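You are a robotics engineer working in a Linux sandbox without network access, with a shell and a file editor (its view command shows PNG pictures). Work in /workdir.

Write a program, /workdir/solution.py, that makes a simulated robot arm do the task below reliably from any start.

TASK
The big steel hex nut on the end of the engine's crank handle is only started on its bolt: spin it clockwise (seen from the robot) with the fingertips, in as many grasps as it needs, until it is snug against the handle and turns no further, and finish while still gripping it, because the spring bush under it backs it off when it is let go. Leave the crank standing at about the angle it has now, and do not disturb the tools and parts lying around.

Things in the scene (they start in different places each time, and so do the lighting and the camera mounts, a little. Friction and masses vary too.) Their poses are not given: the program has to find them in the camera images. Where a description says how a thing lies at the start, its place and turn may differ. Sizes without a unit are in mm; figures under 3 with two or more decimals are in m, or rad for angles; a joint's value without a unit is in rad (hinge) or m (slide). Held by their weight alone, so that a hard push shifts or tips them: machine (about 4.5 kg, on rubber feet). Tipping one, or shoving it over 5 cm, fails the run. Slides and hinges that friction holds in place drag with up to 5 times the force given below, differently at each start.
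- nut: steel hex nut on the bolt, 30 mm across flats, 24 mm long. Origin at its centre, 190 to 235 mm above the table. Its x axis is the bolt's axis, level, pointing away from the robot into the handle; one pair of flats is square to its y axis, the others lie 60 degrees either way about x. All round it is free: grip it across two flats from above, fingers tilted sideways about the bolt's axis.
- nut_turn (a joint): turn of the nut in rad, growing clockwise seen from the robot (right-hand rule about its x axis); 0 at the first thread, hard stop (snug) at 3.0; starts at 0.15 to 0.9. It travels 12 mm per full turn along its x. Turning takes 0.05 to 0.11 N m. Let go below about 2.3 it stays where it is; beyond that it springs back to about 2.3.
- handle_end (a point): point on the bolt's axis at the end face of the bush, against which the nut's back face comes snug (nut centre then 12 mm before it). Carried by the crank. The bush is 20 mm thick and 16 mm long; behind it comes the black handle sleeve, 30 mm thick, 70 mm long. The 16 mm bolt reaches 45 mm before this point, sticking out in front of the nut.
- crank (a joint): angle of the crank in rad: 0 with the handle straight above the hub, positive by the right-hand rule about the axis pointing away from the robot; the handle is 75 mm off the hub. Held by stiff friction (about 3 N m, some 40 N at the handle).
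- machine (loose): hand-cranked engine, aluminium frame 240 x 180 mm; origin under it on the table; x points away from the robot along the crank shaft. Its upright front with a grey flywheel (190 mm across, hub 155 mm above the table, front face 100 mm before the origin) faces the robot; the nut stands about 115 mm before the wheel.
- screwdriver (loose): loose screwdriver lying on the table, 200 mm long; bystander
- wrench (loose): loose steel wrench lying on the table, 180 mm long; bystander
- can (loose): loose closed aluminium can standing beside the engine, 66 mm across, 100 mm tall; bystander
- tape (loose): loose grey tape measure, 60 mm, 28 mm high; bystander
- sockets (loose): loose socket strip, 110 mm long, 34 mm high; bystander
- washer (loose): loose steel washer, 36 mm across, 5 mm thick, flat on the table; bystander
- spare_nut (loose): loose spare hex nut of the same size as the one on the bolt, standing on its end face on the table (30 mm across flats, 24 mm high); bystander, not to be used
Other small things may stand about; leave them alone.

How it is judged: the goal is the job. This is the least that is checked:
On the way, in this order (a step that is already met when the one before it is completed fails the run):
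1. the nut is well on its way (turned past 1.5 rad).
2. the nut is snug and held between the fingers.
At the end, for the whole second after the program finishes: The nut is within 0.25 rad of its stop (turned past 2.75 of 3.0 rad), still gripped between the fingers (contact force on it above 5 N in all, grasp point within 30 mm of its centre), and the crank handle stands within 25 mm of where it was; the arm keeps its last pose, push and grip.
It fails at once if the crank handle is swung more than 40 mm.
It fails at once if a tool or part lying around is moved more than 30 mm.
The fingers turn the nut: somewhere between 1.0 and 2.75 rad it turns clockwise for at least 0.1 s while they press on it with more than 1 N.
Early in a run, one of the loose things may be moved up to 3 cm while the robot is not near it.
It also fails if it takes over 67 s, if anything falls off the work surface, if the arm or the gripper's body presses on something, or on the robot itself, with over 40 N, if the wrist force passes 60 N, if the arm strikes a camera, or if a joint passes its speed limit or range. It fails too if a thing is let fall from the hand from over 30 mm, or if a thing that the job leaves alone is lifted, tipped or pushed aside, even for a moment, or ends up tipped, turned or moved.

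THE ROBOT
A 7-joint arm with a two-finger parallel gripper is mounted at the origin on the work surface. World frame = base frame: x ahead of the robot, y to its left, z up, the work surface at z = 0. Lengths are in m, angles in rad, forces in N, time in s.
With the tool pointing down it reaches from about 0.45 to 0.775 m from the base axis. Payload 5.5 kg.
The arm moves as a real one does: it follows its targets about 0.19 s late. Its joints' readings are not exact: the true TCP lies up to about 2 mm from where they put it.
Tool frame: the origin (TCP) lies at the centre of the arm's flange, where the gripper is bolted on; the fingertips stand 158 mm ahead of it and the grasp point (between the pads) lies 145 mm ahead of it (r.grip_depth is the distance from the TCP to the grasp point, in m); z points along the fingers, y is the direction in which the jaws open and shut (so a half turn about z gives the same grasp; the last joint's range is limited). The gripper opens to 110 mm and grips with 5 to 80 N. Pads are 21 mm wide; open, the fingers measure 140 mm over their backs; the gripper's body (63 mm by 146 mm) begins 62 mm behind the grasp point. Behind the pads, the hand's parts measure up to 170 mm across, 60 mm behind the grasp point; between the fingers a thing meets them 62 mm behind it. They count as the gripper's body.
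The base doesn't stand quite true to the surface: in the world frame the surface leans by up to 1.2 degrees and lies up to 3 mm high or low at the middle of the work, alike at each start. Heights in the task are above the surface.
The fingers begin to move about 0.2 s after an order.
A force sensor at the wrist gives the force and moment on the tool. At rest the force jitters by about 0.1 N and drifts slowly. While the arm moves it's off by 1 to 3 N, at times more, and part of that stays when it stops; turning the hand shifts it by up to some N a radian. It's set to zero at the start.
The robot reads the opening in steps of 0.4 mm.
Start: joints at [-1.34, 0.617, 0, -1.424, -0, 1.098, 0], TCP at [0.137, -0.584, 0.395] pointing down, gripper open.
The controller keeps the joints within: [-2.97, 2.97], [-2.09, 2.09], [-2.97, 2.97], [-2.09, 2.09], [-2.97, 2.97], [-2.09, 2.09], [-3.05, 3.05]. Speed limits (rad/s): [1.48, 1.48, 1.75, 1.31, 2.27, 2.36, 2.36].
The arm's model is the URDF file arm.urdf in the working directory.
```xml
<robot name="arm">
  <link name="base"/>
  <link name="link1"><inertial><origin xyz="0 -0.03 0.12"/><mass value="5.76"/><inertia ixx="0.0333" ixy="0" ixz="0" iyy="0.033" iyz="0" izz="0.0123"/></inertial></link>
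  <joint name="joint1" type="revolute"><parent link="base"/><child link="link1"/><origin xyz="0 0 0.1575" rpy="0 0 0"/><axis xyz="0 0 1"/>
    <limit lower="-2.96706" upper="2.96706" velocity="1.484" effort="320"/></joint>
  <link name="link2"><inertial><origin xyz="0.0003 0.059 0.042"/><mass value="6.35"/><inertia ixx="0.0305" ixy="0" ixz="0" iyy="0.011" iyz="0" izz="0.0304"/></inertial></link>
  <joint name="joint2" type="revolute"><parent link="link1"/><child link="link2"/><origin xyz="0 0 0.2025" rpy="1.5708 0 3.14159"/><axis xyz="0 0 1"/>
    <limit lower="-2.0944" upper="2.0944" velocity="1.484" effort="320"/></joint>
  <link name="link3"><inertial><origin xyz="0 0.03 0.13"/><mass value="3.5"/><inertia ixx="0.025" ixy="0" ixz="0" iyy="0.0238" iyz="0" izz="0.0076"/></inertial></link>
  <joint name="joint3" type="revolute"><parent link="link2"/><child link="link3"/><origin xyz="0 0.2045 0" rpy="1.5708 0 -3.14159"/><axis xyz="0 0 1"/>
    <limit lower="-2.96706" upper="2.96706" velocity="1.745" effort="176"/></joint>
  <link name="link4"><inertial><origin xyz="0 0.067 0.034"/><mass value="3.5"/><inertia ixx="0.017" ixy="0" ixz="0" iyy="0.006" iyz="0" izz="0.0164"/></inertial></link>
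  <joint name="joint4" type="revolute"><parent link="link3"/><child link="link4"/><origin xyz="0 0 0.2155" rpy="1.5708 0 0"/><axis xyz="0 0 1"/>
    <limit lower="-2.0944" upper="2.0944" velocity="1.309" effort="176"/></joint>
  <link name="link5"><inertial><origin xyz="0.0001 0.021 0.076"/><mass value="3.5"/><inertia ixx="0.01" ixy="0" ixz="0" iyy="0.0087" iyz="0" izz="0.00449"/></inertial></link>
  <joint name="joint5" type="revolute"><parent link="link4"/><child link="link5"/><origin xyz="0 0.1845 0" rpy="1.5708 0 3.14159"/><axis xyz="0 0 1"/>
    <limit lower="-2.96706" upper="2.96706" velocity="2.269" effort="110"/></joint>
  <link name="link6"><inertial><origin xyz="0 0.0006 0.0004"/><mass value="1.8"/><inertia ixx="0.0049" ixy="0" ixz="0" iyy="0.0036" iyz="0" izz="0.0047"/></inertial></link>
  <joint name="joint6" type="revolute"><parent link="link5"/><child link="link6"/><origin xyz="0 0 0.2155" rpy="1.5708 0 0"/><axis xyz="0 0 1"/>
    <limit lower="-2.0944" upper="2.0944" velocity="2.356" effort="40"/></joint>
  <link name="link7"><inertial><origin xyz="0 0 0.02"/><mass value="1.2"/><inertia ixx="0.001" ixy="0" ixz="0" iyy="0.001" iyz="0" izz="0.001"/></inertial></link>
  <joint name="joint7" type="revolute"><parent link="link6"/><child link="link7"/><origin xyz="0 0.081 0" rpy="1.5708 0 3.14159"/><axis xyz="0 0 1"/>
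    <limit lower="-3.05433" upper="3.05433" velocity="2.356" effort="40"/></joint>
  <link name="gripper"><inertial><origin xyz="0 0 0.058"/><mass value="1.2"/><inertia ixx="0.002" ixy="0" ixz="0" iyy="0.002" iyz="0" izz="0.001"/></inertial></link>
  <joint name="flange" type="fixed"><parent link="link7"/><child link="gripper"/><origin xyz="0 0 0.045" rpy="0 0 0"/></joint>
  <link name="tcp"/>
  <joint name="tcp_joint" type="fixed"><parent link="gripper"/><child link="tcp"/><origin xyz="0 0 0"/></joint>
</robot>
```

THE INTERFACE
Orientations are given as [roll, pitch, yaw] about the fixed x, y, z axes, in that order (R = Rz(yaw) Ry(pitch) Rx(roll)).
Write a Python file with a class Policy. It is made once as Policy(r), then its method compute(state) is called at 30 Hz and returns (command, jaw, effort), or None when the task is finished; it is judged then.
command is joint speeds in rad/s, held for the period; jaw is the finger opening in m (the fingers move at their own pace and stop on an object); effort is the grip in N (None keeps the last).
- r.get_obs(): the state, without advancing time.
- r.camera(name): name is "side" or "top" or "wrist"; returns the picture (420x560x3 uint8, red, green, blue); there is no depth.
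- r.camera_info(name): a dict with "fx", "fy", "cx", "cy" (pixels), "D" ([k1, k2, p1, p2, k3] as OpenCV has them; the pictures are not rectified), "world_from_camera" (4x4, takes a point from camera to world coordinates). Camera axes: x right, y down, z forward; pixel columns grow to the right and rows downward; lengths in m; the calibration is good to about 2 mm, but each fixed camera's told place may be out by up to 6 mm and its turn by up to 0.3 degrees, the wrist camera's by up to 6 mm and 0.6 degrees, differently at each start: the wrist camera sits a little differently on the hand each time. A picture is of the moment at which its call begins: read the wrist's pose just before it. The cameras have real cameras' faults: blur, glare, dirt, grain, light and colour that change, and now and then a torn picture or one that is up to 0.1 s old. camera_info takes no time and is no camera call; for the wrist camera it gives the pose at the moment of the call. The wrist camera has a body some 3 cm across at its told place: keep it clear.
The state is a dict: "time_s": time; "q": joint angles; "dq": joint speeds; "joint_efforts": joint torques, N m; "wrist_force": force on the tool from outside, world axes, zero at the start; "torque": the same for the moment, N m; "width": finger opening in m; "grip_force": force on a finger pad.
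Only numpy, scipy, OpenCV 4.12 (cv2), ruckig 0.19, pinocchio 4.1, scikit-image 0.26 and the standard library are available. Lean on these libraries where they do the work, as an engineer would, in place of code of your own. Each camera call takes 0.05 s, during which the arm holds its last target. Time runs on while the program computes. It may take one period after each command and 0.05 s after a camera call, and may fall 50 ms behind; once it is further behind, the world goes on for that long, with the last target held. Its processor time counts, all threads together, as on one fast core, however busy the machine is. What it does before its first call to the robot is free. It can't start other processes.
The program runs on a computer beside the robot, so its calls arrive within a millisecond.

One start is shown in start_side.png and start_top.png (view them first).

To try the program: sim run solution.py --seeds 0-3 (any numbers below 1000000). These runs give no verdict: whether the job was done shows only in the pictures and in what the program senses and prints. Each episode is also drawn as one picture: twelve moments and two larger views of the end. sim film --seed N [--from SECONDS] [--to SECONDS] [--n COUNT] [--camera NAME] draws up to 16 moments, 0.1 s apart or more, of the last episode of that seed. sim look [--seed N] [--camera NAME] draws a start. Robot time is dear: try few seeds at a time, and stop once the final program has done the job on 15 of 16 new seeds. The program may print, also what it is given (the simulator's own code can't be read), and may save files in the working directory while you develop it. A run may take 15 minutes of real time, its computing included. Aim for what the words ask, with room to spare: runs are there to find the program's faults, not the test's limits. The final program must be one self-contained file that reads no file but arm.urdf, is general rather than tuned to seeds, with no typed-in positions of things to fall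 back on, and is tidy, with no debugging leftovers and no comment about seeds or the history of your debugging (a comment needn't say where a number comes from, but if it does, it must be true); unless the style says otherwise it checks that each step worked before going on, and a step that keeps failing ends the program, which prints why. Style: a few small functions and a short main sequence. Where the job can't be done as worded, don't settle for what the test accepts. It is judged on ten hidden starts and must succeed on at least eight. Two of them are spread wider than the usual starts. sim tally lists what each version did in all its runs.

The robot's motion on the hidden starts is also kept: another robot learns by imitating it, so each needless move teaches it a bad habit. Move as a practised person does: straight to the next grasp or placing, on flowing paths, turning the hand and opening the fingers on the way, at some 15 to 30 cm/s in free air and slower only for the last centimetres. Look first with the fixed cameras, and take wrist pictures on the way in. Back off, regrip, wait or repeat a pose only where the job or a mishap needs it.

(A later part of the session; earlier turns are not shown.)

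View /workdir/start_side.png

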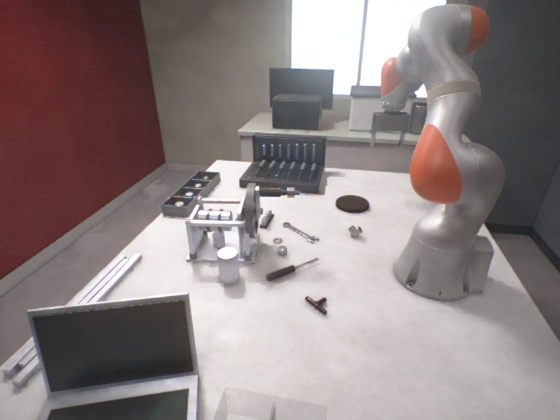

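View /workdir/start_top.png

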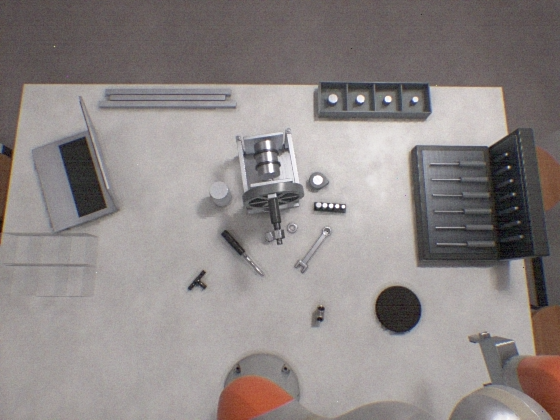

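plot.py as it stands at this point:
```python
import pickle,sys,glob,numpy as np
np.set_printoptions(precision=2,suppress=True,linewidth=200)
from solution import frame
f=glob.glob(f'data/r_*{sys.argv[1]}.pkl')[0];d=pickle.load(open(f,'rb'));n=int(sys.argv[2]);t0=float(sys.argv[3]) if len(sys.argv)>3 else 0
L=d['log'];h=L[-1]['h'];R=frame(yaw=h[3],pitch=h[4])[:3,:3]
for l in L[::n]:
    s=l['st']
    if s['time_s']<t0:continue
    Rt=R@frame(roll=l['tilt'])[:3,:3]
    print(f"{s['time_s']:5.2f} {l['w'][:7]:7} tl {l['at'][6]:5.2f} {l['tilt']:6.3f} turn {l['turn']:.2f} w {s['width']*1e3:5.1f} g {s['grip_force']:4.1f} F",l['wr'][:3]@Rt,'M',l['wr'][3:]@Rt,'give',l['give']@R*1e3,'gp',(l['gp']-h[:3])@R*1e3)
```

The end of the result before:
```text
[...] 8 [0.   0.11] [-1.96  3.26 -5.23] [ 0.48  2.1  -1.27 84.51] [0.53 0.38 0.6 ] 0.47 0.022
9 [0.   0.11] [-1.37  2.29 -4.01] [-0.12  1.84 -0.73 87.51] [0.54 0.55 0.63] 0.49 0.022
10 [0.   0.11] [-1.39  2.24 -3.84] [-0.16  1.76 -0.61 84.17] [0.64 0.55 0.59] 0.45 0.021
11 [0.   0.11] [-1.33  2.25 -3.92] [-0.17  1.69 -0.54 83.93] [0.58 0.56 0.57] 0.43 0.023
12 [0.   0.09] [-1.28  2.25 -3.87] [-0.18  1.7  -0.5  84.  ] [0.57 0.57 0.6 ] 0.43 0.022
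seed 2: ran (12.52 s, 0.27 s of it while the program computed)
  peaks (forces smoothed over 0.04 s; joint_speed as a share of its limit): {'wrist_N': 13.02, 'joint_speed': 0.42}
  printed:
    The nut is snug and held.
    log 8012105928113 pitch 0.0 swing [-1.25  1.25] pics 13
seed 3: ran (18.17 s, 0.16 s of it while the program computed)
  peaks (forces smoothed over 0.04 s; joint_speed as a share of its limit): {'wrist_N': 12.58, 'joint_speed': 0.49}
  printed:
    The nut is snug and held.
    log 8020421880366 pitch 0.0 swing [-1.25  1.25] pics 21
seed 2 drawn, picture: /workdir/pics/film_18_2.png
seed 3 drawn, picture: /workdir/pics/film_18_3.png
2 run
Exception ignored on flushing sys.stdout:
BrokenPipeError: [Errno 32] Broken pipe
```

```bash
cd /workdir; python plot.py 928113 3 3.3; python plot.py 880366 5 3.5
```

View /workdir/pics/film_18_3.png

```text
 3.32 line_up tl -0.03 -0.001 turn 0.67 w 110.1 g  0.0 F [0.68 0.15 0.36] M [0.02 0.1  0.01] give [0. 0. 0.] gp [ -3.93 -44.64 107.88]
 3.47 line_up tl -0.07 -0.019 turn 0.65 w 110.1 g  0.0 F [-1.46  2.55  0.2 ] M [-0.23 -0.2  -0.  ] give [0. 0. 0.] gp [-10.39 -17.04 105.03]
 3.57 line_up tl -0.14 -0.040 turn 0.65 w 110.1 g  0.0 F [-0.47  0.69  1.19] M [-0.1  -0.07  0.01] give [0. 0. 0.] gp [-13.08  -5.84 101.67]
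 3.67 line_up tl -0.23 -0.080 turn 0.65 w 110.1 g  0.0 F [-0.14 -1.14  1.68] M [ 0.16 -0.02 -0.  ] give [0. 0. 0.] gp [-14.79   2.67  95.02]
 3.82 line_up tl -0.32 -0.171 turn 0.65 w 110.1 g  0.0 F [-0.64  1.28  0.89] M [-0.16 -0.1  -0.  ] give [0. 0. 0.] gp [-16.05  11.59  79.63]
 3.92 line_up tl -0.41 -0.233 turn 0.65 w 110.1 g  0.0 F [-0.32  0.55  1.57] M [-0.11 -0.06  0.  ] give [0. 0. 0.] gp [-16.25  14.77  69.3 ]
 4.02 line_up tl -0.49 -0.310 turn 0.71 w 110.1 g  0.0 F [ 0.08  1.35 -0.02] M [-0.19  0.01 -0.  ] give [0. 0. 0.] gp [-16.48  16.55  56.51]
 4.17 line_up tl -0.58 -0.423 turn 0.71 w 110.1 g  0.0 F [-2.25  0.58  0.8 ] M [-0.07 -0.34 -0.01] give [0. 0. 0.] gp [-16.63  16.22  38.26]
 4.27 line_up tl -0.67 -0.495 turn 0.71 w 110.1 g  0.0 F [0.68 0.99 0.72] M [-0.16  0.09 -0.01] give [0. 0. 0.] gp [-16.45  13.86  27.61]
 4.42 line_up tl -0.76 -0.618 turn 0.72 w 110.1 g  0.0 F [-1.06  1.49 -1.76] M [-0.18 -0.15 -0.  ] give [0. 0. 0.] gp [-16.38   8.1   12.55]
 4.52 line_up tl -0.85 -0.685 turn 0.72 w  90.2 g  0.0 F [-1.05 -0.47  0.8 ] M [ 0.05 -0.17 -0.03] give [0. 0. 0.] gp [-16.27   4.98   6.56]
 4.62 line_up tl -0.94 -0.762 turn 0.72 w  58.7 g  0.0 F [ 0.18 -0.6   0.11] M [ 0.07  0.01 -0.01] give [0. 0. 0.] gp [-16.23   2.15   2.61]
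 4.77 line_up tl -1.03 -0.880 turn 0.70 w  52.1 g  0.0 F [0.15 1.32 0.45] M [-0.19  0.01 -0.03] give [0. 0. 0.] gp [-16.21  -0.08   0.16]
 4.87 line_up tl -1.11 -0.949 turn 0.70 w  52.1 g  0.0 F [0.04 0.31 0.37] M [-0.08  0.02 -0.02] give [0. 0. 0.] gp [-16.12  -0.58   0.01]
 4.97 line_up tl -1.16 -1.023 turn 0.68 w  52.1 g  0.0 F [-0.58  0.66 -0.11] M [-0.1  -0.08 -0.03] give [0. 0. 0.] gp [-16.11  -0.73  -0.1 ]
 5.12 line_up tl -1.19 -1.112 turn 0.68 w  52.1 g  0.0 F [-0.06  0.94 -0.47] M [-0.14 -0.01 -0.04] give [0. 0. 0.] gp [-16.13  -0.55  -0.21]
 5.22 line_up tl -1.21 -1.153 turn 0.68 w  52.1 g  0.0 F [-0.32  1.3  -0.17] M [-0.2  -0.05 -0.03] give [0. 0. 0.] gp [-16.22  -0.36  -0.11]
 5.32 grip    tl -1.21 -1.183 turn 0.68 w  52.1 g  0.0 F [0. 0. 0.] M [0. 0. 0.] give [0. 0. 0.] gp [-16.35  -0.17  -0.12]
 5.42 grip    tl -1.21 -1.199 turn 0.68 w  52.1 g  0.0 F [-0.25 -0.22  0.16] M [ 0.02 -0.03  0.  ] give [0. 0. 0.] gp [-16.41  -0.06  -0.12]
 5.52 grip    tl -1.21 -1.206 turn 0.68 w  52.1 g  0.0 F [-0.03 -0.44 -0.08] M [ 0.06 -0.   -0.01] give [0. 0. 0.] gp [-16.43  -0.02  -0.07]
 5.62 grip    tl -1.21 -1.208 turn 0.68 w  30.0 g  7.6 F [ 2.68  9.25 -0.52] M [ 0.04  0.14 -0.07] give [ 0.02  0.02 -0.07] gp [-16.42   0.    -0.06]
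 5.72 turn    tl -1.21 -1.209 turn 0.68 w  30.0 g 40.0 F [ 0.01  2.49 -0.61] M [ 0.18  0.04 -0.07] give [ 0.02  0.03 -0.11] gp [-16.42   0.06  -0.17]
 5.82 turn    tl -1.19 -1.209 turn 0.68 w  30.0 g 40.0 F [ 0.04  1.99 -0.46] M [ 0.11  0.06 -0.07] give [ 0.02  0.03 -0.13] gp [-16.41   0.05  -0.2 ]
 5.92 turn    tl -1.15 -1.203 turn 0.68 w  30.0 g 40.0 F [ 0.18  1.45 -0.89] M [ 0.04  0.01 -0.07] give [ 0.02  0.03 -0.15] gp [-16.41   0.04  -0.26]
 6.02 turn    tl -1.10 -1.185 turn 0.68 w  30.0 g 40.0 F [ 0.24  1.03 -0.32] M [-0.09  0.02 -0.06] give [ 0.03  0.03 -0.15] gp [-16.43  -0.01  -0.32]
 6.12 turn    tl -1.03 -1.149 turn 0.68 w  30.0 g 40.0 F [0.24 0.63 0.4 ] M [-0.07 -0.   -0.07] give [ 0.03  0.03 -0.15] gp [-16.35  -0.05  -0.35]
 6.22 turn    tl -0.96 -1.095 turn 0.68 w  30.0 g 40.0 F [0.81 0.74 1.52] M [-0.04  0.06 -0.06] give [ 0.03  0.04 -0.15] gp [-16.25  -0.13  -0.38]
 6.32 turn    tl -0.89 -1.032 turn 0.68 w  30.0 g 40.0 F [0.65 0.98 2.28] M [ 0.01  0.01 -0.05] give [ 0.03  0.06 -0.15] gp [-16.13  -0.19  -0.4 ]
 6.42 turn    tl -0.82 -0.965 turn 0.68 w  30.0 g 40.0 F [0.92 1.27 2.15] M [ 0.01 -0.01 -0.04] give [ 0.04  0.1  -0.14] gp [-16.    -0.22  -0.43]
 6.52 turn    tl -0.75 -0.895 turn 0.68 w  30.0 g 40.0 F [1.49 0.69 1.58] M [ 0.05  0.   -0.02] give [ 0.06  0.13 -0.13] gp [-15.88  -0.22  -0.47]
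 6.62 turn    tl -0.68 -0.826 turn 0.68 w  30.0 g 40.0 F [1.62 0.51 0.37] M [ 0.03 -0.04 -0.  ] give [ 0.08  0.15 -0.13] gp [-15.76  -0.21  -0.5 ]
 6.72 turn    tl -0.61 -0.756 turn 0.68 w  30.0 g 40.0 F [2.73 1.41 0.59] M [-0.17  0.06  0.01] give [ 0.1   0.16 -0.14] gp [-15.64  -0.2   -0.53]
 6.82 turn    tl -0.54 -0.686 turn 0.68 w  30.0 g 40.0 F [3.25 0.17 1.15] M [-0.07  0.08  0.03] give [ 0.15  0.17 -0.13] gp [-15.53  -0.19  -0.57]
 6.92 turn    tl -0.47 -0.616 turn 0.68 w  30.0 g 40.0 F [ 2.48 -1.22  0.4 ] M [ 0.03 -0.07  0.03] give [ 0.19  0.17 -0.12] gp [-15.41  -0.18  -0.6 ]
 7.02 turn    tl -0.40 -0.546 turn 0.68 w  30.0 g 40.0 F [ 2.98 -1.1  -0.35] M [-0.08 -0.03  0.05] give [ 0.23  0.15 -0.11] gp [-15.3   -0.18  -0.63]
 7.12 turn    tl -0.33 -0.476 turn 0.68 w  30.0 g 40.0 F [ 3.44 -1.32 -0.45] M [-0.13  0.    0.06] give [ 0.28  0.13 -0.11] gp [-15.19  -0.17  -0.67]
 7.22 turn    tl -0.26 -0.406 turn 0.68 w  30.0 g 40.0 F [ 2.99 -1.85 -1.13] M [-0.17 -0.07  0.07] give [ 0.33  0.1  -0.11] gp [-15.09  -0.17  -0.71]
 7.32 turn    tl -0.19 -0.336 turn 0.68 w  30.0 g 40.0 F [ 2.01 -3.09 -1.81] M [-0.07 -0.23  0.08] give [ 0.38  0.03 -0.11] gp [-14.99  -0.18  -0.74]
 7.42 turn    tl -0.12 -0.266 turn 0.68 w  30.0 g 40.0 F [ 3.35 -3.43 -1.87] M [-0.13 -0.04  0.09] give [ 0.43 -0.03 -0.13] gp [-14.89  -0.18  -0.78]
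 7.52 turn    tl -0.05 -0.196 turn 0.68 w  30.0 g 40.0 F [ 3.43 -3.23 -1.88] M [-0.24 -0.01  0.1 ] give [ 0.5  -0.11 -0.15] gp [-14.79  -0.2   -0.81]
 7.62 turn    tl  0.02 -0.126 turn 0.68 w  30.0 g 40.0 F [ 2.98 -4.44 -1.1 ] M [-0.13 -0.02  0.11] give [ 0.57 -0.2  -0.16] gp [-14.7   -0.22  -0.85]
 7.72 turn    tl  0.09 -0.056 turn 0.68 w  30.0 g 40.0 F [ 2.28 -4.19 -2.14] M [-0.2  -0.03  0.12] give [ 0.62 -0.3  -0.19] gp [-14.6   -0.25  -0.9 ]
 7.82 turn    tl  0.16  0.014 turn 0.68 w  30.0 g 40.0 F [ 1.19 -4.32 -1.05] M [-0.19 -0.09  0.14] give [ 0.65 -0.39 -0.23] gp [-14.51  -0.3   -0.94]
 7.92 turn    tl  0.23  0.084 turn 0.68 w  30.0 g 40.0 F [ 0.84 -4.47 -1.11] M [-0.15 -0.02  0.14] give [ 0.67 -0.49 -0.26] gp [-14.42  -0.35  -0.99]
 8.02 turn    tl  0.30  0.154 turn 0.68 w  30.0 g 40.0 F [ 0.42 -3.76 -0.9 ] M [-0.19  0.04  0.14] give [ 0.68 -0.56 -0.29] gp [-14.34  -0.4   -1.04]
 8.12 turn    tl  0.37  0.224 turn 0.68 w  30.0 g 40.0 F [ 0.1  -2.96 -0.86] M [-0.22  0.13  0.16] give [ 0.68 -0.61 -0.31] gp [-14.27  -0.46  -1.1 ]
 8.22 turn    tl  0.44  0.294 turn 0.68 w  30.0 g 40.0 F [-1.44 -3.36 -1.39] M [-0.11  0.11  0.17] give [ 0.67 -0.66 -0.35] gp [-14.24  -0.49  -1.16]
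 8.32 turn    tl  0.51  0.363 turn 0.68 w  30.0 g 40.0 F [-1.98 -2.52 -1.62] M [-0.15  0.2   0.18] give [ 0.63 -0.7  -0.39] gp [-14.18  -0.51  -1.23]
 8.42 turn    tl  0.58  0.433 turn 0.68 w  30.0 g 40.0 F [-2.32 -2.51 -1.61] M [-0.07  0.32  0.18] give [ 0.59 -0.73 -0.43] gp [-14.13  -0.5   -1.29]
 8.52 turn    tl  0.65  0.503 turn 0.68 w  30.0 g 40.0 F [-3.68 -2.54 -1.65] M [-0.04  0.32  0.19] give [ 0.53 -0.76 -0.48] gp [-14.1   -0.5   -1.41]
 8.62 turn    tl  0.72  0.573 turn 0.68 w  30.0 g 40.0 F [-4.83 -3.53 -3.28] M [-0.    0.33  0.19] give [ 0.44 -0.78 -0.58] gp [-14.04  -0.47  -1.45]
 8.72 turn    tl  0.79  0.643 turn 0.68 w  30.0 g 40.0 F [-5.25 -3.22 -3.08] M [-0.07  0.47  0.19] give [ 0.32 -0.79 -0.68] gp [-13.94  -0.43  -1.48]
 8.82 turn    tl  0.86  0.713 turn 0.68 w  30.0 g 40.0 F [-5.9  -2.88 -1.66] M [-0.08  0.5   0.19] give [ 0.19 -0.81 -0.76] gp [-13.88  -0.38  -1.54]
 8.92 turn    tl  0.93  0.783 turn 0.68 w  30.0 g 40.0 F [-7.38 -2.96 -1.98] M [-0.08  0.48  0.18] give [ 0.02 -0.83 -0.84] gp [-13.83  -0.32  -1.59]
 9.02 turn    tl  0.99  0.852 turn 0.68 w  30.0 g 40.0 F [-8.54 -2.88 -1.93] M [-0.07  0.46  0.17] give [-0.18 -0.84 -0.92] gp [-13.78  -0.27  -1.62]
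 9.12 turn    tl  1.02  0.917 turn 0.68 w  30.0 g 40.0 F [-8.58 -2.56 -3.46] M [-0.1   0.64  0.16] give [-0.39 -0.83 -1.03] gp [-13.71  -0.26  -1.62]
 9.22 turn    tl  1.03  0.969 turn 0.68 w  30.0 g 40.0 F [-9.12 -3.76 -6.77] M [0.03 0.73 0.15] give [-0.62 -0.76 -1.19] gp [-13.64  -0.29  -1.59]
 9.32 turn    tl  1.03  1.003 turn 0.68 w  30.0 g 40.0 F [-9.77 -2.97 -6.81] M [-0.02  0.69  0.14] give [-0.87 -0.66 -1.35] gp [-13.57  -0.35  -1.52]
 9.42 turn    tl  1.04  1.020 turn 0.68 w  30.0 g 40.0 F [-9.2  -2.53 -7.02] M [-0.06  0.65  0.12] give [-1.11 -0.54 -1.5 ] gp [-13.6   -0.33  -1.55]
 9.52 turn    tl  1.05  1.029 turn 0.68 w  30.0 g 40.0 F [-7.46 -2.34 -6.8 ] M [-0.11  0.59  0.12] give [-1.32 -0.41 -1.65] gp [-13.67  -0.28  -1.6 ]
 9.62 turn    tl  1.07  1.040 turn 0.68 w  30.0 g 40.0 F [-5.69 -1.97 -5.49] M [-0.08  0.54  0.11] give [-1.47 -0.31 -1.77] gp [-13.75  -0.2   -1.66]
 9.72 turn    tl  1.09  1.055 turn 0.68 w  30.0 g 40.0 F [-3.76 -0.4  -3.53] M [-0.1   0.57  0.11] give [-1.57 -0.24 -1.84] gp [-13.82  -0.13  -1.73]
 9.82 turn    tl  1.11  1.073 turn 0.68 w  30.0 g 40.0 F [-3.57 -0.47 -2.48] M [0.09 0.44 0.11] give [-1.64 -0.2  -1.87] gp [-13.87  -0.07  -1.8 ]
 9.92 turn    tl  1.13  1.093 turn 0.68 w  30.0 g 40.0 F [-2.82  0.35 -1.12] M [0.08 0.45 0.11] give [-1.69 -0.17 -1.88] gp [-13.89  -0.02  -1.84]
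10.02 turn    tl  1.15  1.112 turn 0.68 w  30.0 g 40.0 F [-3.39  1.72 -0.59] M [-0.32  0.41  0.1 ] give [-1.75 -0.15 -1.87] gp [-13.91   0.    -1.87]
10.12 turn    tl  1.17  1.132 turn 0.68 w  30.0 g 40.0 F [-3.3   1.77  0.06] M [-0.63  0.49  0.08] give [-1.81 -0.13 -1.83] gp [-13.91   0.01  -1.9 ]
10.22 turn    tl  1.19  1.152 turn 0.68 w  30.0 g 40.0 F [-3.96  2.8   0.33] M [-1.07  0.44  0.06] give [-1.91 -0.11 -1.77] gp [-13.92   0.01  -1.9 ]
10.32 turn    tl  1.21  1.172 turn 0.68 w  30.0 g 40.0 F [-3.67  2.33 -0.42] M [-1.27  0.42  0.03] give [-1.99 -0.09 -1.72] gp [-13.93   0.01  -1.9 ]
10.42 turn    tl  1.21  1.190 turn 0.68 w  30.0 g 40.0 F [-3.73  2.88 -0.72] M [-1.53  0.25  0.01] give [-2.07 -0.05 -1.68] gp [-13.95   0.01  -1.9 ]
10.52 turn    tl  1.20  1.202 turn 0.68 w  30.0 g 40.0 F [-2.38  2.11 -2.45] M [-1.43  0.22 -0.01] give [-2.12  0.   -1.64] gp [-13.98   0.01  -1.91]
10.62 turn    tl  1.19  1.202 turn 0.68 w  30.0 g 40.0 F [-1.77  1.43 -2.65] M [-1.52  0.17 -0.01] give [-2.16  0.05 -1.63] gp [-14.03   0.06  -1.93]
10.72 turn    tl  1.19  1.196 turn 0.68 w  30.0 g 40.0 F [-1.01  0.4  -3.79] M [-1.52  0.19 -0.03] give [-2.18  0.11 -1.64] gp [-14.03   0.06  -1.89]
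10.82 turn    tl  1.19  1.191 turn 0.68 w  30.0 g 40.0 F [-0.5  -0.41 -2.9 ] M [-1.44  0.19 -0.02] give [-2.2   0.16 -1.67] gp [-14.04   0.08  -1.87]
10.92 turn    tl  1.19  1.189 turn 0.68 w  30.0 g 40.0 F [-0.62 -0.39 -2.22] M [-1.39  0.15 -0.02] give [-2.2   0.19 -1.68] gp [-14.05   0.11  -1.87]
11.02 turn    tl  1.19  1.188 turn 0.68 w  30.0 g 40.0 F [-0.66 -0.07 -1.65] M [-1.34  0.14 -0.02] give [-2.21  0.2  -1.69] gp [-14.05   0.15  -1.86]
11.12 turn    tl  1.19  1.188 turn 0.68 w  30.0 g 40.0 F [-0.57  0.34 -1.29] M [-1.32  0.14 -0.02] give [-2.21  0.21 -1.69] gp [-14.05   0.16  -1.87]
11.22 job     tl  1.19  1.188 turn 0.68 w  30.0 g 40.0 F [-0.62  0.47 -1.29] M [-1.33  0.14 -0.02] give [-2.21  0.21 -1.69] gp [-14.05   0.17  -1.87]
 3.61 line_up tl -0.29 -0.166 turn 0.42 w 110.1 g  0.0 F [-1.05  0.59 -0.15] M [-0.04 -0.14  0.01] give [0. 0. 0.] gp [-16.57  12.77  80.73]
 3.77 line_up tl -0.38 -0.263 turn 0.42 w 110.1 g  0.0 F [0.02 0.25 0.83] M [-0.04 -0.   -0.01] give [0. 0. 0.] gp [-16.78  16.61  62.23]
 3.99 line_up tl -0.41 -0.366 turn 0.42 w 110.1 g  0.0 F [0.03 0.19 0.26] M [-0.01  0.   -0.01] give [0. 0. 0.] gp [-16.71  14.66  36.77]
 4.21 line_up tl -0.41 -0.405 turn 0.47 w 110.1 g  0.0 F [ 0.53  0.69 -1.24] M [-0.09  0.07 -0.02] give [0. 0. 0.] gp [-16.37   7.12  15.06]
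 4.38 line_up tl -0.39 -0.410 turn 0.47 w  65.4 g  0.0 F [-0.27 -0.14 -0.74] M [ 0.02 -0.05 -0.01] give [0. 0. 0.] gp [-16.33   3.05   5.43]
 4.54 grip    tl -0.37 -0.395 turn 0.47 w  52.5 g  0.0 F [0. 0. 0.] M [0. 0. 0.] give [0. 0. 0.] gp [-16.29   1.     1.05]
 4.71 grip    tl -0.37 -0.375 turn 0.47 w  52.1 g  0.0 F [ 0.26  0.18 -0.11] M [-0.03  0.05 -0.01] give [0. 0. 0.] gp [-16.27   0.41   0.03]
 4.88 turn    tl -0.37 -0.369 turn 0.47 w  30.0 g 40.0 F [-0.34  2.47 -2.57] M [-0.03 -0.01 -0.02] give [ 0.01  0.05 -0.07] gp [-16.29   0.42  -0.23]
 5.04 turn    tl -0.35 -0.367 turn 0.47 w  30.0 g 40.0 F [-0.52  1.23 -0.66] M [-0.04  0.05 -0.02] give [ 0.01  0.07 -0.09] gp [-16.29   0.43  -0.29]
 5.21 turn    tl -0.27 -0.351 turn 0.47 w  30.0 g 40.0 F [-0.32 -0.35  0.13] M [-0.11  0.01 -0.02] give [ 0.01  0.07 -0.09] gp [-16.3    0.48  -0.36]
 5.38 turn    tl -0.16 -0.290 turn 0.47 w  30.0 g 40.0 F [ 1.54 -1.78  2.4 ] M [-0.18  0.01 -0.02] give [ 0.02  0.06 -0.07] gp [-16.36   0.46  -0.52]
 5.54 turn    tl -0.04 -0.189 turn 0.47 w  30.0 g 40.0 F [ 4.01 -2.4   3.05] M [-0.2  -0.07 -0.01] give [0.11 0.01 0.06] gp [-16.35   0.43  -0.66]
 5.71 turn    tl  0.07 -0.075 turn 0.47 w  30.0 g 40.0 F [ 3.76 -2.27  2.95] M [-0.26 -0.27  0.  ] give [ 0.27 -0.08  0.19] gp [-16.24   0.39  -0.69]
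 5.88 turn    tl  0.19  0.040 turn 0.47 w  30.0 g 40.0 F [ 3.15 -1.99 -0.97] M [-0.27 -0.26  0.02] give [ 0.4  -0.17  0.21] gp [-16.08   0.32  -0.69]
 6.04 turn    tl  0.31  0.156 turn 0.47 w  30.0 g 40.0 F [ 1.98 -2.83 -0.92] M [-0.07 -0.14  0.07] give [ 0.48 -0.24  0.16] gp [-15.94   0.22  -0.74]
 6.21 turn    tl  0.42  0.273 turn 0.47 w  30.0 g 40.0 F [-0.27 -2.33 -0.48] M [-0.03 -0.02  0.08] give [ 0.51 -0.29  0.12] gp [-15.84   0.17  -0.84]
 6.38 turn    tl  0.54  0.389 turn 0.47 w  30.0 g 40.0 F [-2.37 -1.22 -2.06] M [-0.09  0.05  0.1 ] give [ 0.47 -0.31  0.08] gp [-15.74   0.17  -0.94]
 6.54 turn    tl  0.66  0.505 turn 0.47 w  30.0 g 40.0 F [-3.78 -1.8  -2.4 ] M [-0.07  0.15  0.13] give [ 0.39 -0.32  0.01] gp [-15.61   0.22  -1.04]
 6.71 turn    tl  0.77  0.622 turn 0.47 w  30.0 g 40.0 F [-6.08 -2.32 -2.68] M [-0.15  0.26  0.15] give [ 0.2  -0.33 -0.09] gp [-15.5    0.31  -1.12]
 6.88 turn    tl  0.89  0.739 turn 0.47 w  30.0 g 40.0 F [-7.9  -3.31 -2.33] M [-0.13  0.37  0.15] give [-0.08 -0.35 -0.24] gp [-15.4    0.43  -1.18]
 7.04 turn    tl  0.99  0.855 turn 0.47 w  30.0 g 40.0 F [-8.38 -3.75 -2.19] M [-0.06  0.54  0.15] give [-0.42 -0.37 -0.41] gp [-15.32   0.53  -1.23]
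 7.21 turn    tl  1.04  0.960 turn 0.47 w  30.0 g 40.0 F [-9.61 -2.67 -5.42] M [-0.09  0.59  0.14] give [-0.81 -0.31 -0.62] gp [-15.23   0.54  -1.23]
 7.38 turn    tl  1.05  1.023 turn 0.47 w  30.0 g 40.0 F [-9.63 -2.13 -7.03] M [-0.06  0.56  0.13] give [-1.23 -0.13 -0.88] gp [-15.17   0.48  -1.16]
 7.54 release tl  1.05  1.043 turn 1.87 w  30.0 g 40.0 F [-6.78 -1.6  -6.88] M [-0.08  0.51  0.12] give [-1.31 -0.09 -0.93] gp [-15.27   0.53  -1.23]
 7.71 line_up tl  1.05  1.046 turn 1.87 w  47.5 g  0.0 F [0.21 0.4  0.51] M [ 0.04 -0.03 -0.09] give [-1.06 -0.07 -0.76] gp [-14.88   0.26  -1.15]
 7.88 line_up tl  1.02  1.045 turn 1.87 w  51.7 g  0.0 F [0.3  0.27 0.71] M [ 0.04 -0.02 -0.09] give [-0.63 -0.04 -0.45] gp [-14.71   0.27  -1.05]
 8.09 line_up tl  0.93  1.016 turn 1.87 w  52.1 g  0.0 F [ 0.29 -0.1   0.57] M [ 0.09 -0.01 -0.09] give [-0.37 -0.02 -0.26] gp [-14.29   0.3   -0.76]
 8.26 line_up tl  0.79  0.948 turn 1.85 w  52.1 g  0.0 F [-0.92 -0.12  0.39] M [ 0.08 -0.18 -0.09] give [-0.22 -0.01 -0.16] gp [-14.3    0.48  -0.89]
 8.47 line_up tl  0.64  0.813 turn 1.85 w  52.1 g  0.0 F [ 0.46 -0.09  1.09] M [ 0.07  0.04 -0.08] give [-0.13 -0.01 -0.09] gp [-14.53   0.73  -1.01]
 8.69 line_up tl  0.49  0.645 turn 1.87 w  52.1 g  0.0 F [0.2  0.89 0.4 ] M [-0.04  0.01 -0.08] give [-0.08 -0.   -0.05] gp [-16.25   0.9   -2.18]
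 8.86 line_up tl  0.34  0.524 turn 1.87 w  52.1 g  0.0 F [ 0.23 -0.57  0.24] M [ 0.13  0.02 -0.08] give [-0.04 -0.   -0.03] gp [-16.75   0.52  -2.73]
 9.07 line_up tl  0.19  0.361 turn 1.89 w  52.1 g  0.0 F [0.5  0.28 0.12] M [-0.    0.06 -0.05] give [-0.03 -0.   -0.02] gp [-16.78   0.43  -2.66]
 9.29 line_up tl  0.07  0.194 turn 1.89 w  52.1 g  0.0 F [-0.15  0.94  0.57] M [-0.07 -0.01 -0.05] give [-0.02 -0.   -0.01] gp [-16.87   0.2   -2.35]
 9.46 line_up tl  0.02  0.101 turn 1.89 w  52.1 g  0.0 F [ 0.07 -0.08  0.54] M [ 0.04  0.01 -0.03] give [-0.01 -0.   -0.01] gp [-16.11   0.06  -1.78]
 9.62 grip    tl  0.01  0.037 turn 1.89 w  52.1 g  0.0 F [0. 0. 0.] M [0. 0. 0.] give [-0.01 -0.   -0.  ] gp [-15.55   0.04  -1.31]
 9.79 grip    tl  0.01  0.014 turn 1.89 w  52.1 g  0.0 F [-0.14  0.03 -0.11] M [-0.   -0.02 -0.  ] give [-0.01 -0.   -0.  ] gp [-15.25  -0.02  -1.09]
 9.96 turn    tl  0.01  0.009 turn 1.89 w  30.0 g 40.0 F [-1.06  1.99  0.41] M [ 0.06  0.01 -0.04] give [-0.02  0.05  0.01] gp [-15.21   0.02  -1.02]
10.12 turn    tl  0.03  0.009 turn 1.89 w  30.0 g 40.0 F [-0.53  1.64  0.07] M [ 0.07  0.04 -0.05] give [-0.03  0.07  0.02] gp [-15.17   0.    -1.  ]
10.29 turn    tl  0.10  0.025 turn 1.89 w  30.0 g 40.0 F [ 0.72 -0.29 -0.07] M [-0.04  0.01 -0.05] give [-0.03  0.07  0.02] gp [-15.18   0.07  -1.02]
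10.46 turn    tl  0.21  0.085 turn 1.89 w  30.0 g 40.0 F [ 1.36 -1.21  0.96] M [-0.06 -0.24 -0.03] give [-0.03  0.06  0.02] gp [-15.3    0.09  -1.19]
10.62 turn    tl  0.30  0.184 turn 1.89 w  30.0 g 40.0 F [ 3.65 -0.33  1.29] M [ 0.08 -0.2   0.01] give [0.06 0.05 0.07] gp [-15.33   0.05  -1.35]
10.79 turn    tl  0.33  0.274 turn 1.89 w  30.0 g 40.0 F [ 0.16  1.7  -0.34] M [ 0.09 -0.16  0.06] give [0.1  0.06 0.09] gp [-15.12  -0.    -1.29]
10.96 release tl  0.34  0.321 turn 2.20 w  30.0 g 40.0 F [-2.78  0.99 -3.22] M [0.07 0.06 0.09] give [0.06 0.11 0.05] gp [-14.93   0.01  -1.19]
11.12 release tl  0.34  0.333 turn 2.20 w  30.0 g 40.0 F [-3.29  0.24 -4.33] M [-0.03  0.16  0.07] give [0.06 0.11 0.05] gp [-14.88   0.08  -1.15]
11.29 line_up tl  0.33  0.336 turn 2.20 w  49.8 g  0.0 F [-0.14 -0.24  0.02] M [ 0.04 -0.02 -0.02] give [0.04 0.08 0.03] gp [-14.48  -0.01  -0.98]
11.46 line_up tl  0.30  0.333 turn 2.20 w  52.1 g  0.0 F [-0.14 -0.95 -0.19] M [ 0.13 -0.02  0.  ] give [0.03 0.05 0.02] gp [-14.49  -0.05  -0.99]
11.68 line_up tl  0.20  0.296 turn 2.22 w  52.1 g  0.0 F [-0.08 -1.3   0.09] M [ 0.17  0.   -0.  ] give [0.02 0.03 0.01] gp [-14.59  -0.15  -1.07]
11.89 line_up tl  0.05  0.184 turn 2.21 w  52.1 g  0.0 F [ 0.58  0.94 -0.18] M [-0.1  0.1 -0. ] give [0.01 0.02 0.01] gp [-14.86  -0.19  -1.34]
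12.06 line_up tl -0.10  0.078 turn 2.21 w  52.1 g  0.0 F [-0.06 -0.82 -0.11] M [0.11 0.   0.01] give [0.01 0.01 0.  ] gp [-14.97  -0.26  -1.41]
12.28 line_up tl -0.25 -0.086 turn 2.19 w  52.1 g  0.0 F [-0.22 -0.4   0.47] M [ 0.04 -0.05  0.01] give [0.   0.01 0.  ] gp [-15.03  -0.11  -1.5 ]
12.44 line_up tl -0.40 -0.212 turn 2.19 w  52.1 g  0.0 F [ 0.26 -0.33 -0.41] M [0.03 0.04 0.02] give [0. 0. 0.] gp [-15.02  -0.33  -1.52]
12.66 line_up tl -0.55 -0.373 turn 2.19 w  52.1 g  0.0 F [-0.16 -0.75  0.06] M [ 0.07 -0.04  0.02] give [0. 0. 0.] gp [-14.63  -0.35  -1.29]
12.88 line_up tl -0.67 -0.541 turn 2.21 w  52.1 g  0.0 F [-0.03  0.6  -0.41] M [-0.08 -0.02  0.02] give [0. 0. 0.] gp [-14.28  -0.22  -1.11]
13.04 line_up tl -0.73 -0.639 turn 2.21 w  52.1 g  0.0 F [ 0.21  0.14 -0.29] M [-0.02  0.02  0.03] give [0. 0. 0.] gp [-13.89  -0.22  -0.61]
13.21 grip    tl -0.73 -0.708 turn 2.21 w  52.1 g  0.0 F [-0.35  0.03  0.04] M [ 0.01 -0.06 -0.  ] give [0. 0. 0.] gp [-13.67  -0.02  -0.29]
13.38 grip    tl -0.72 -0.727 turn 2.21 w  52.1 g  0.0 F [0.38 0.04 0.33] M [-0.02  0.05  0.  ] give [0. 0. 0.] gp [-13.57   0.06  -0.15]
13.54 turn    tl -0.72 -0.721 turn 2.21 w  30.0 g 40.0 F [-0.22  4.09 -3.05] M [ 0.09  0.01 -0.07] give [ 0.02  0.06 -0.15] gp [-13.55   0.11  -0.18]
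13.71 turn    tl -0.69 -0.717 turn 2.21 w  30.0 g 40.0 F [-0.38  2.52 -1.55] M [ 0.    0.07 -0.08] give [ 0.01  0.1  -0.27] gp [-13.55   0.13  -0.25]
13.88 turn    tl -0.60 -0.693 turn 2.21 w  30.0 g 40.0 F [-0.66  0.09  0.07] M [-0.09  0.06 -0.09] give [ 0.01  0.1  -0.27] gp [-13.59   0.13  -0.38]
14.04 turn    tl -0.49 -0.623 turn 2.21 w  30.0 g 40.0 F [-0.74 -0.36  3.74] M [-0.17 -0.1  -0.09] give [-0.    0.12 -0.23] gp [-13.54   0.09  -0.52]
14.21 turn    tl -0.37 -0.518 turn 2.21 w  30.0 g 40.0 F [ 1.22 -0.76  3.9 ] M [-0.05 -0.12 -0.06] give [ 0.01  0.17 -0.11] gp [-13.44   0.05  -0.62]
14.38 turn    tl -0.25 -0.403 turn 2.21 w  30.0 g 40.0 F [ 3.31 -0.36  1.96] M [-0.12 -0.16 -0.04] give [ 0.09  0.2  -0.04] gp [-13.31   0.08  -0.65]
14.54 turn    tl -0.14 -0.287 turn 2.21 w  30.0 g 40.0 F [ 3.93 -1.23 -0.9 ] M [-0.11 -0.24 -0.01] give [ 0.21  0.18 -0.03] gp [-13.16   0.11  -0.68]
14.71 turn    tl -0.04 -0.171 turn 2.21 w  30.0 g 40.0 F [ 3.34 -1.87 -2.15] M [-0.12 -0.26 -0.01] give [ 0.34  0.1  -0.08] gp [-12.99   0.12  -0.71]
14.88 turn    tl  0.00 -0.070 turn 2.21 w  30.0 g 40.0 F [ 0.23 -0.89 -4.32] M [ 0.04 -0.05  0.04] give [ 0.4   0.04 -0.18] gp [-12.73   0.03  -0.66]
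15.04 turn    tl  0.01 -0.015 turn 2.21 w  30.0 g 40.0 F [-3.56  0.24 -5.55] M [0.14 0.11 0.07] give [ 0.31  0.04 -0.39] gp [-12.43  -0.04  -0.56]
15.21 turn    tl  0.03  0.004 turn 2.21 w  30.0 g 40.0 F [-5.    0.39 -3.42] M [-0.03  0.2   0.05] give [ 0.15  0.06 -0.55] gp [-12.38  -0.01  -0.62]
15.38 turn    tl  0.06  0.024 turn 2.21 w  30.0 g 40.0 F [-3.97 -0.21 -1.18] M [-0.11  0.25  0.05] give [-0.02  0.05 -0.62] gp [-12.41   0.03  -0.72]
15.54 turn    tl  0.10  0.055 turn 2.21 w  30.0 g 40.0 F [-2.79 -0.68 -0.81] M [-0.06  0.23  0.06] give [-0.12  0.04 -0.65] gp [-12.44   0.03  -0.78]
15.71 turn    tl  0.13  0.087 turn 2.21 w  30.0 g 40.0 F [-2.02 -0.72 -0.71] M [-0.32  0.25  0.07] give [-0.17  0.03 -0.67] gp [-12.45   0.    -0.82]
15.88 turn    tl  0.16  0.120 turn 2.21 w  30.0 g 40.0 F [-2.62 -0.97 -0.41] M [-1.02  0.19  0.07] give [-0.24  0.01 -0.68] gp [-12.46  -0.04  -0.84]
16.04 turn    tl  0.18  0.153 turn 2.21 w  30.0 g 40.0 F [-3.93 -1.1   1.95] M [-1.51  0.11  0.02] give [-0.32 -0.02 -0.65] gp [-12.46  -0.09  -0.83]
16.21 turn    tl  0.16  0.172 turn 2.21 w  30.0 g 40.0 F [-3.28 -0.04  1.06] M [-1.61  0.18 -0.  ] give [-0.43 -0.04 -0.64] gp [-12.47  -0.15  -0.8 ]
16.38 turn    tl  0.16  0.165 turn 2.21 w  30.0 g 40.0 F [-2.69 -0.11  0.03] M [-1.49  0.13  0.01] give [-0.5  -0.03 -0.63] gp [-12.53  -0.12  -0.77]
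16.54 turn    tl  0.16  0.158 turn 2.21 w  30.0 g 40.0 F [-2.05 -0.39 -0.77] M [-1.4   0.07 -0.01] give [-0.54 -0.04 -0.64] gp [-12.55  -0.1   -0.76]
16.71 turn    tl  0.16  0.157 turn 2.21 w  30.0 g 40.0 F [-1.56 -0.29 -1.09] M [-1.35  0.07  0.  ] give [-0.57 -0.04 -0.66] gp [-12.56  -0.11  -0.75]
16.88 job     tl  0.16  0.157 turn 2.21 w  30.0 g 40.0 F [-1.33 -0.17 -1.32] M [-1.34  0.07 -0.  ] give [-0.58 -0.04 -0.66] gp [-12.57  -0.11  -0.76]
```

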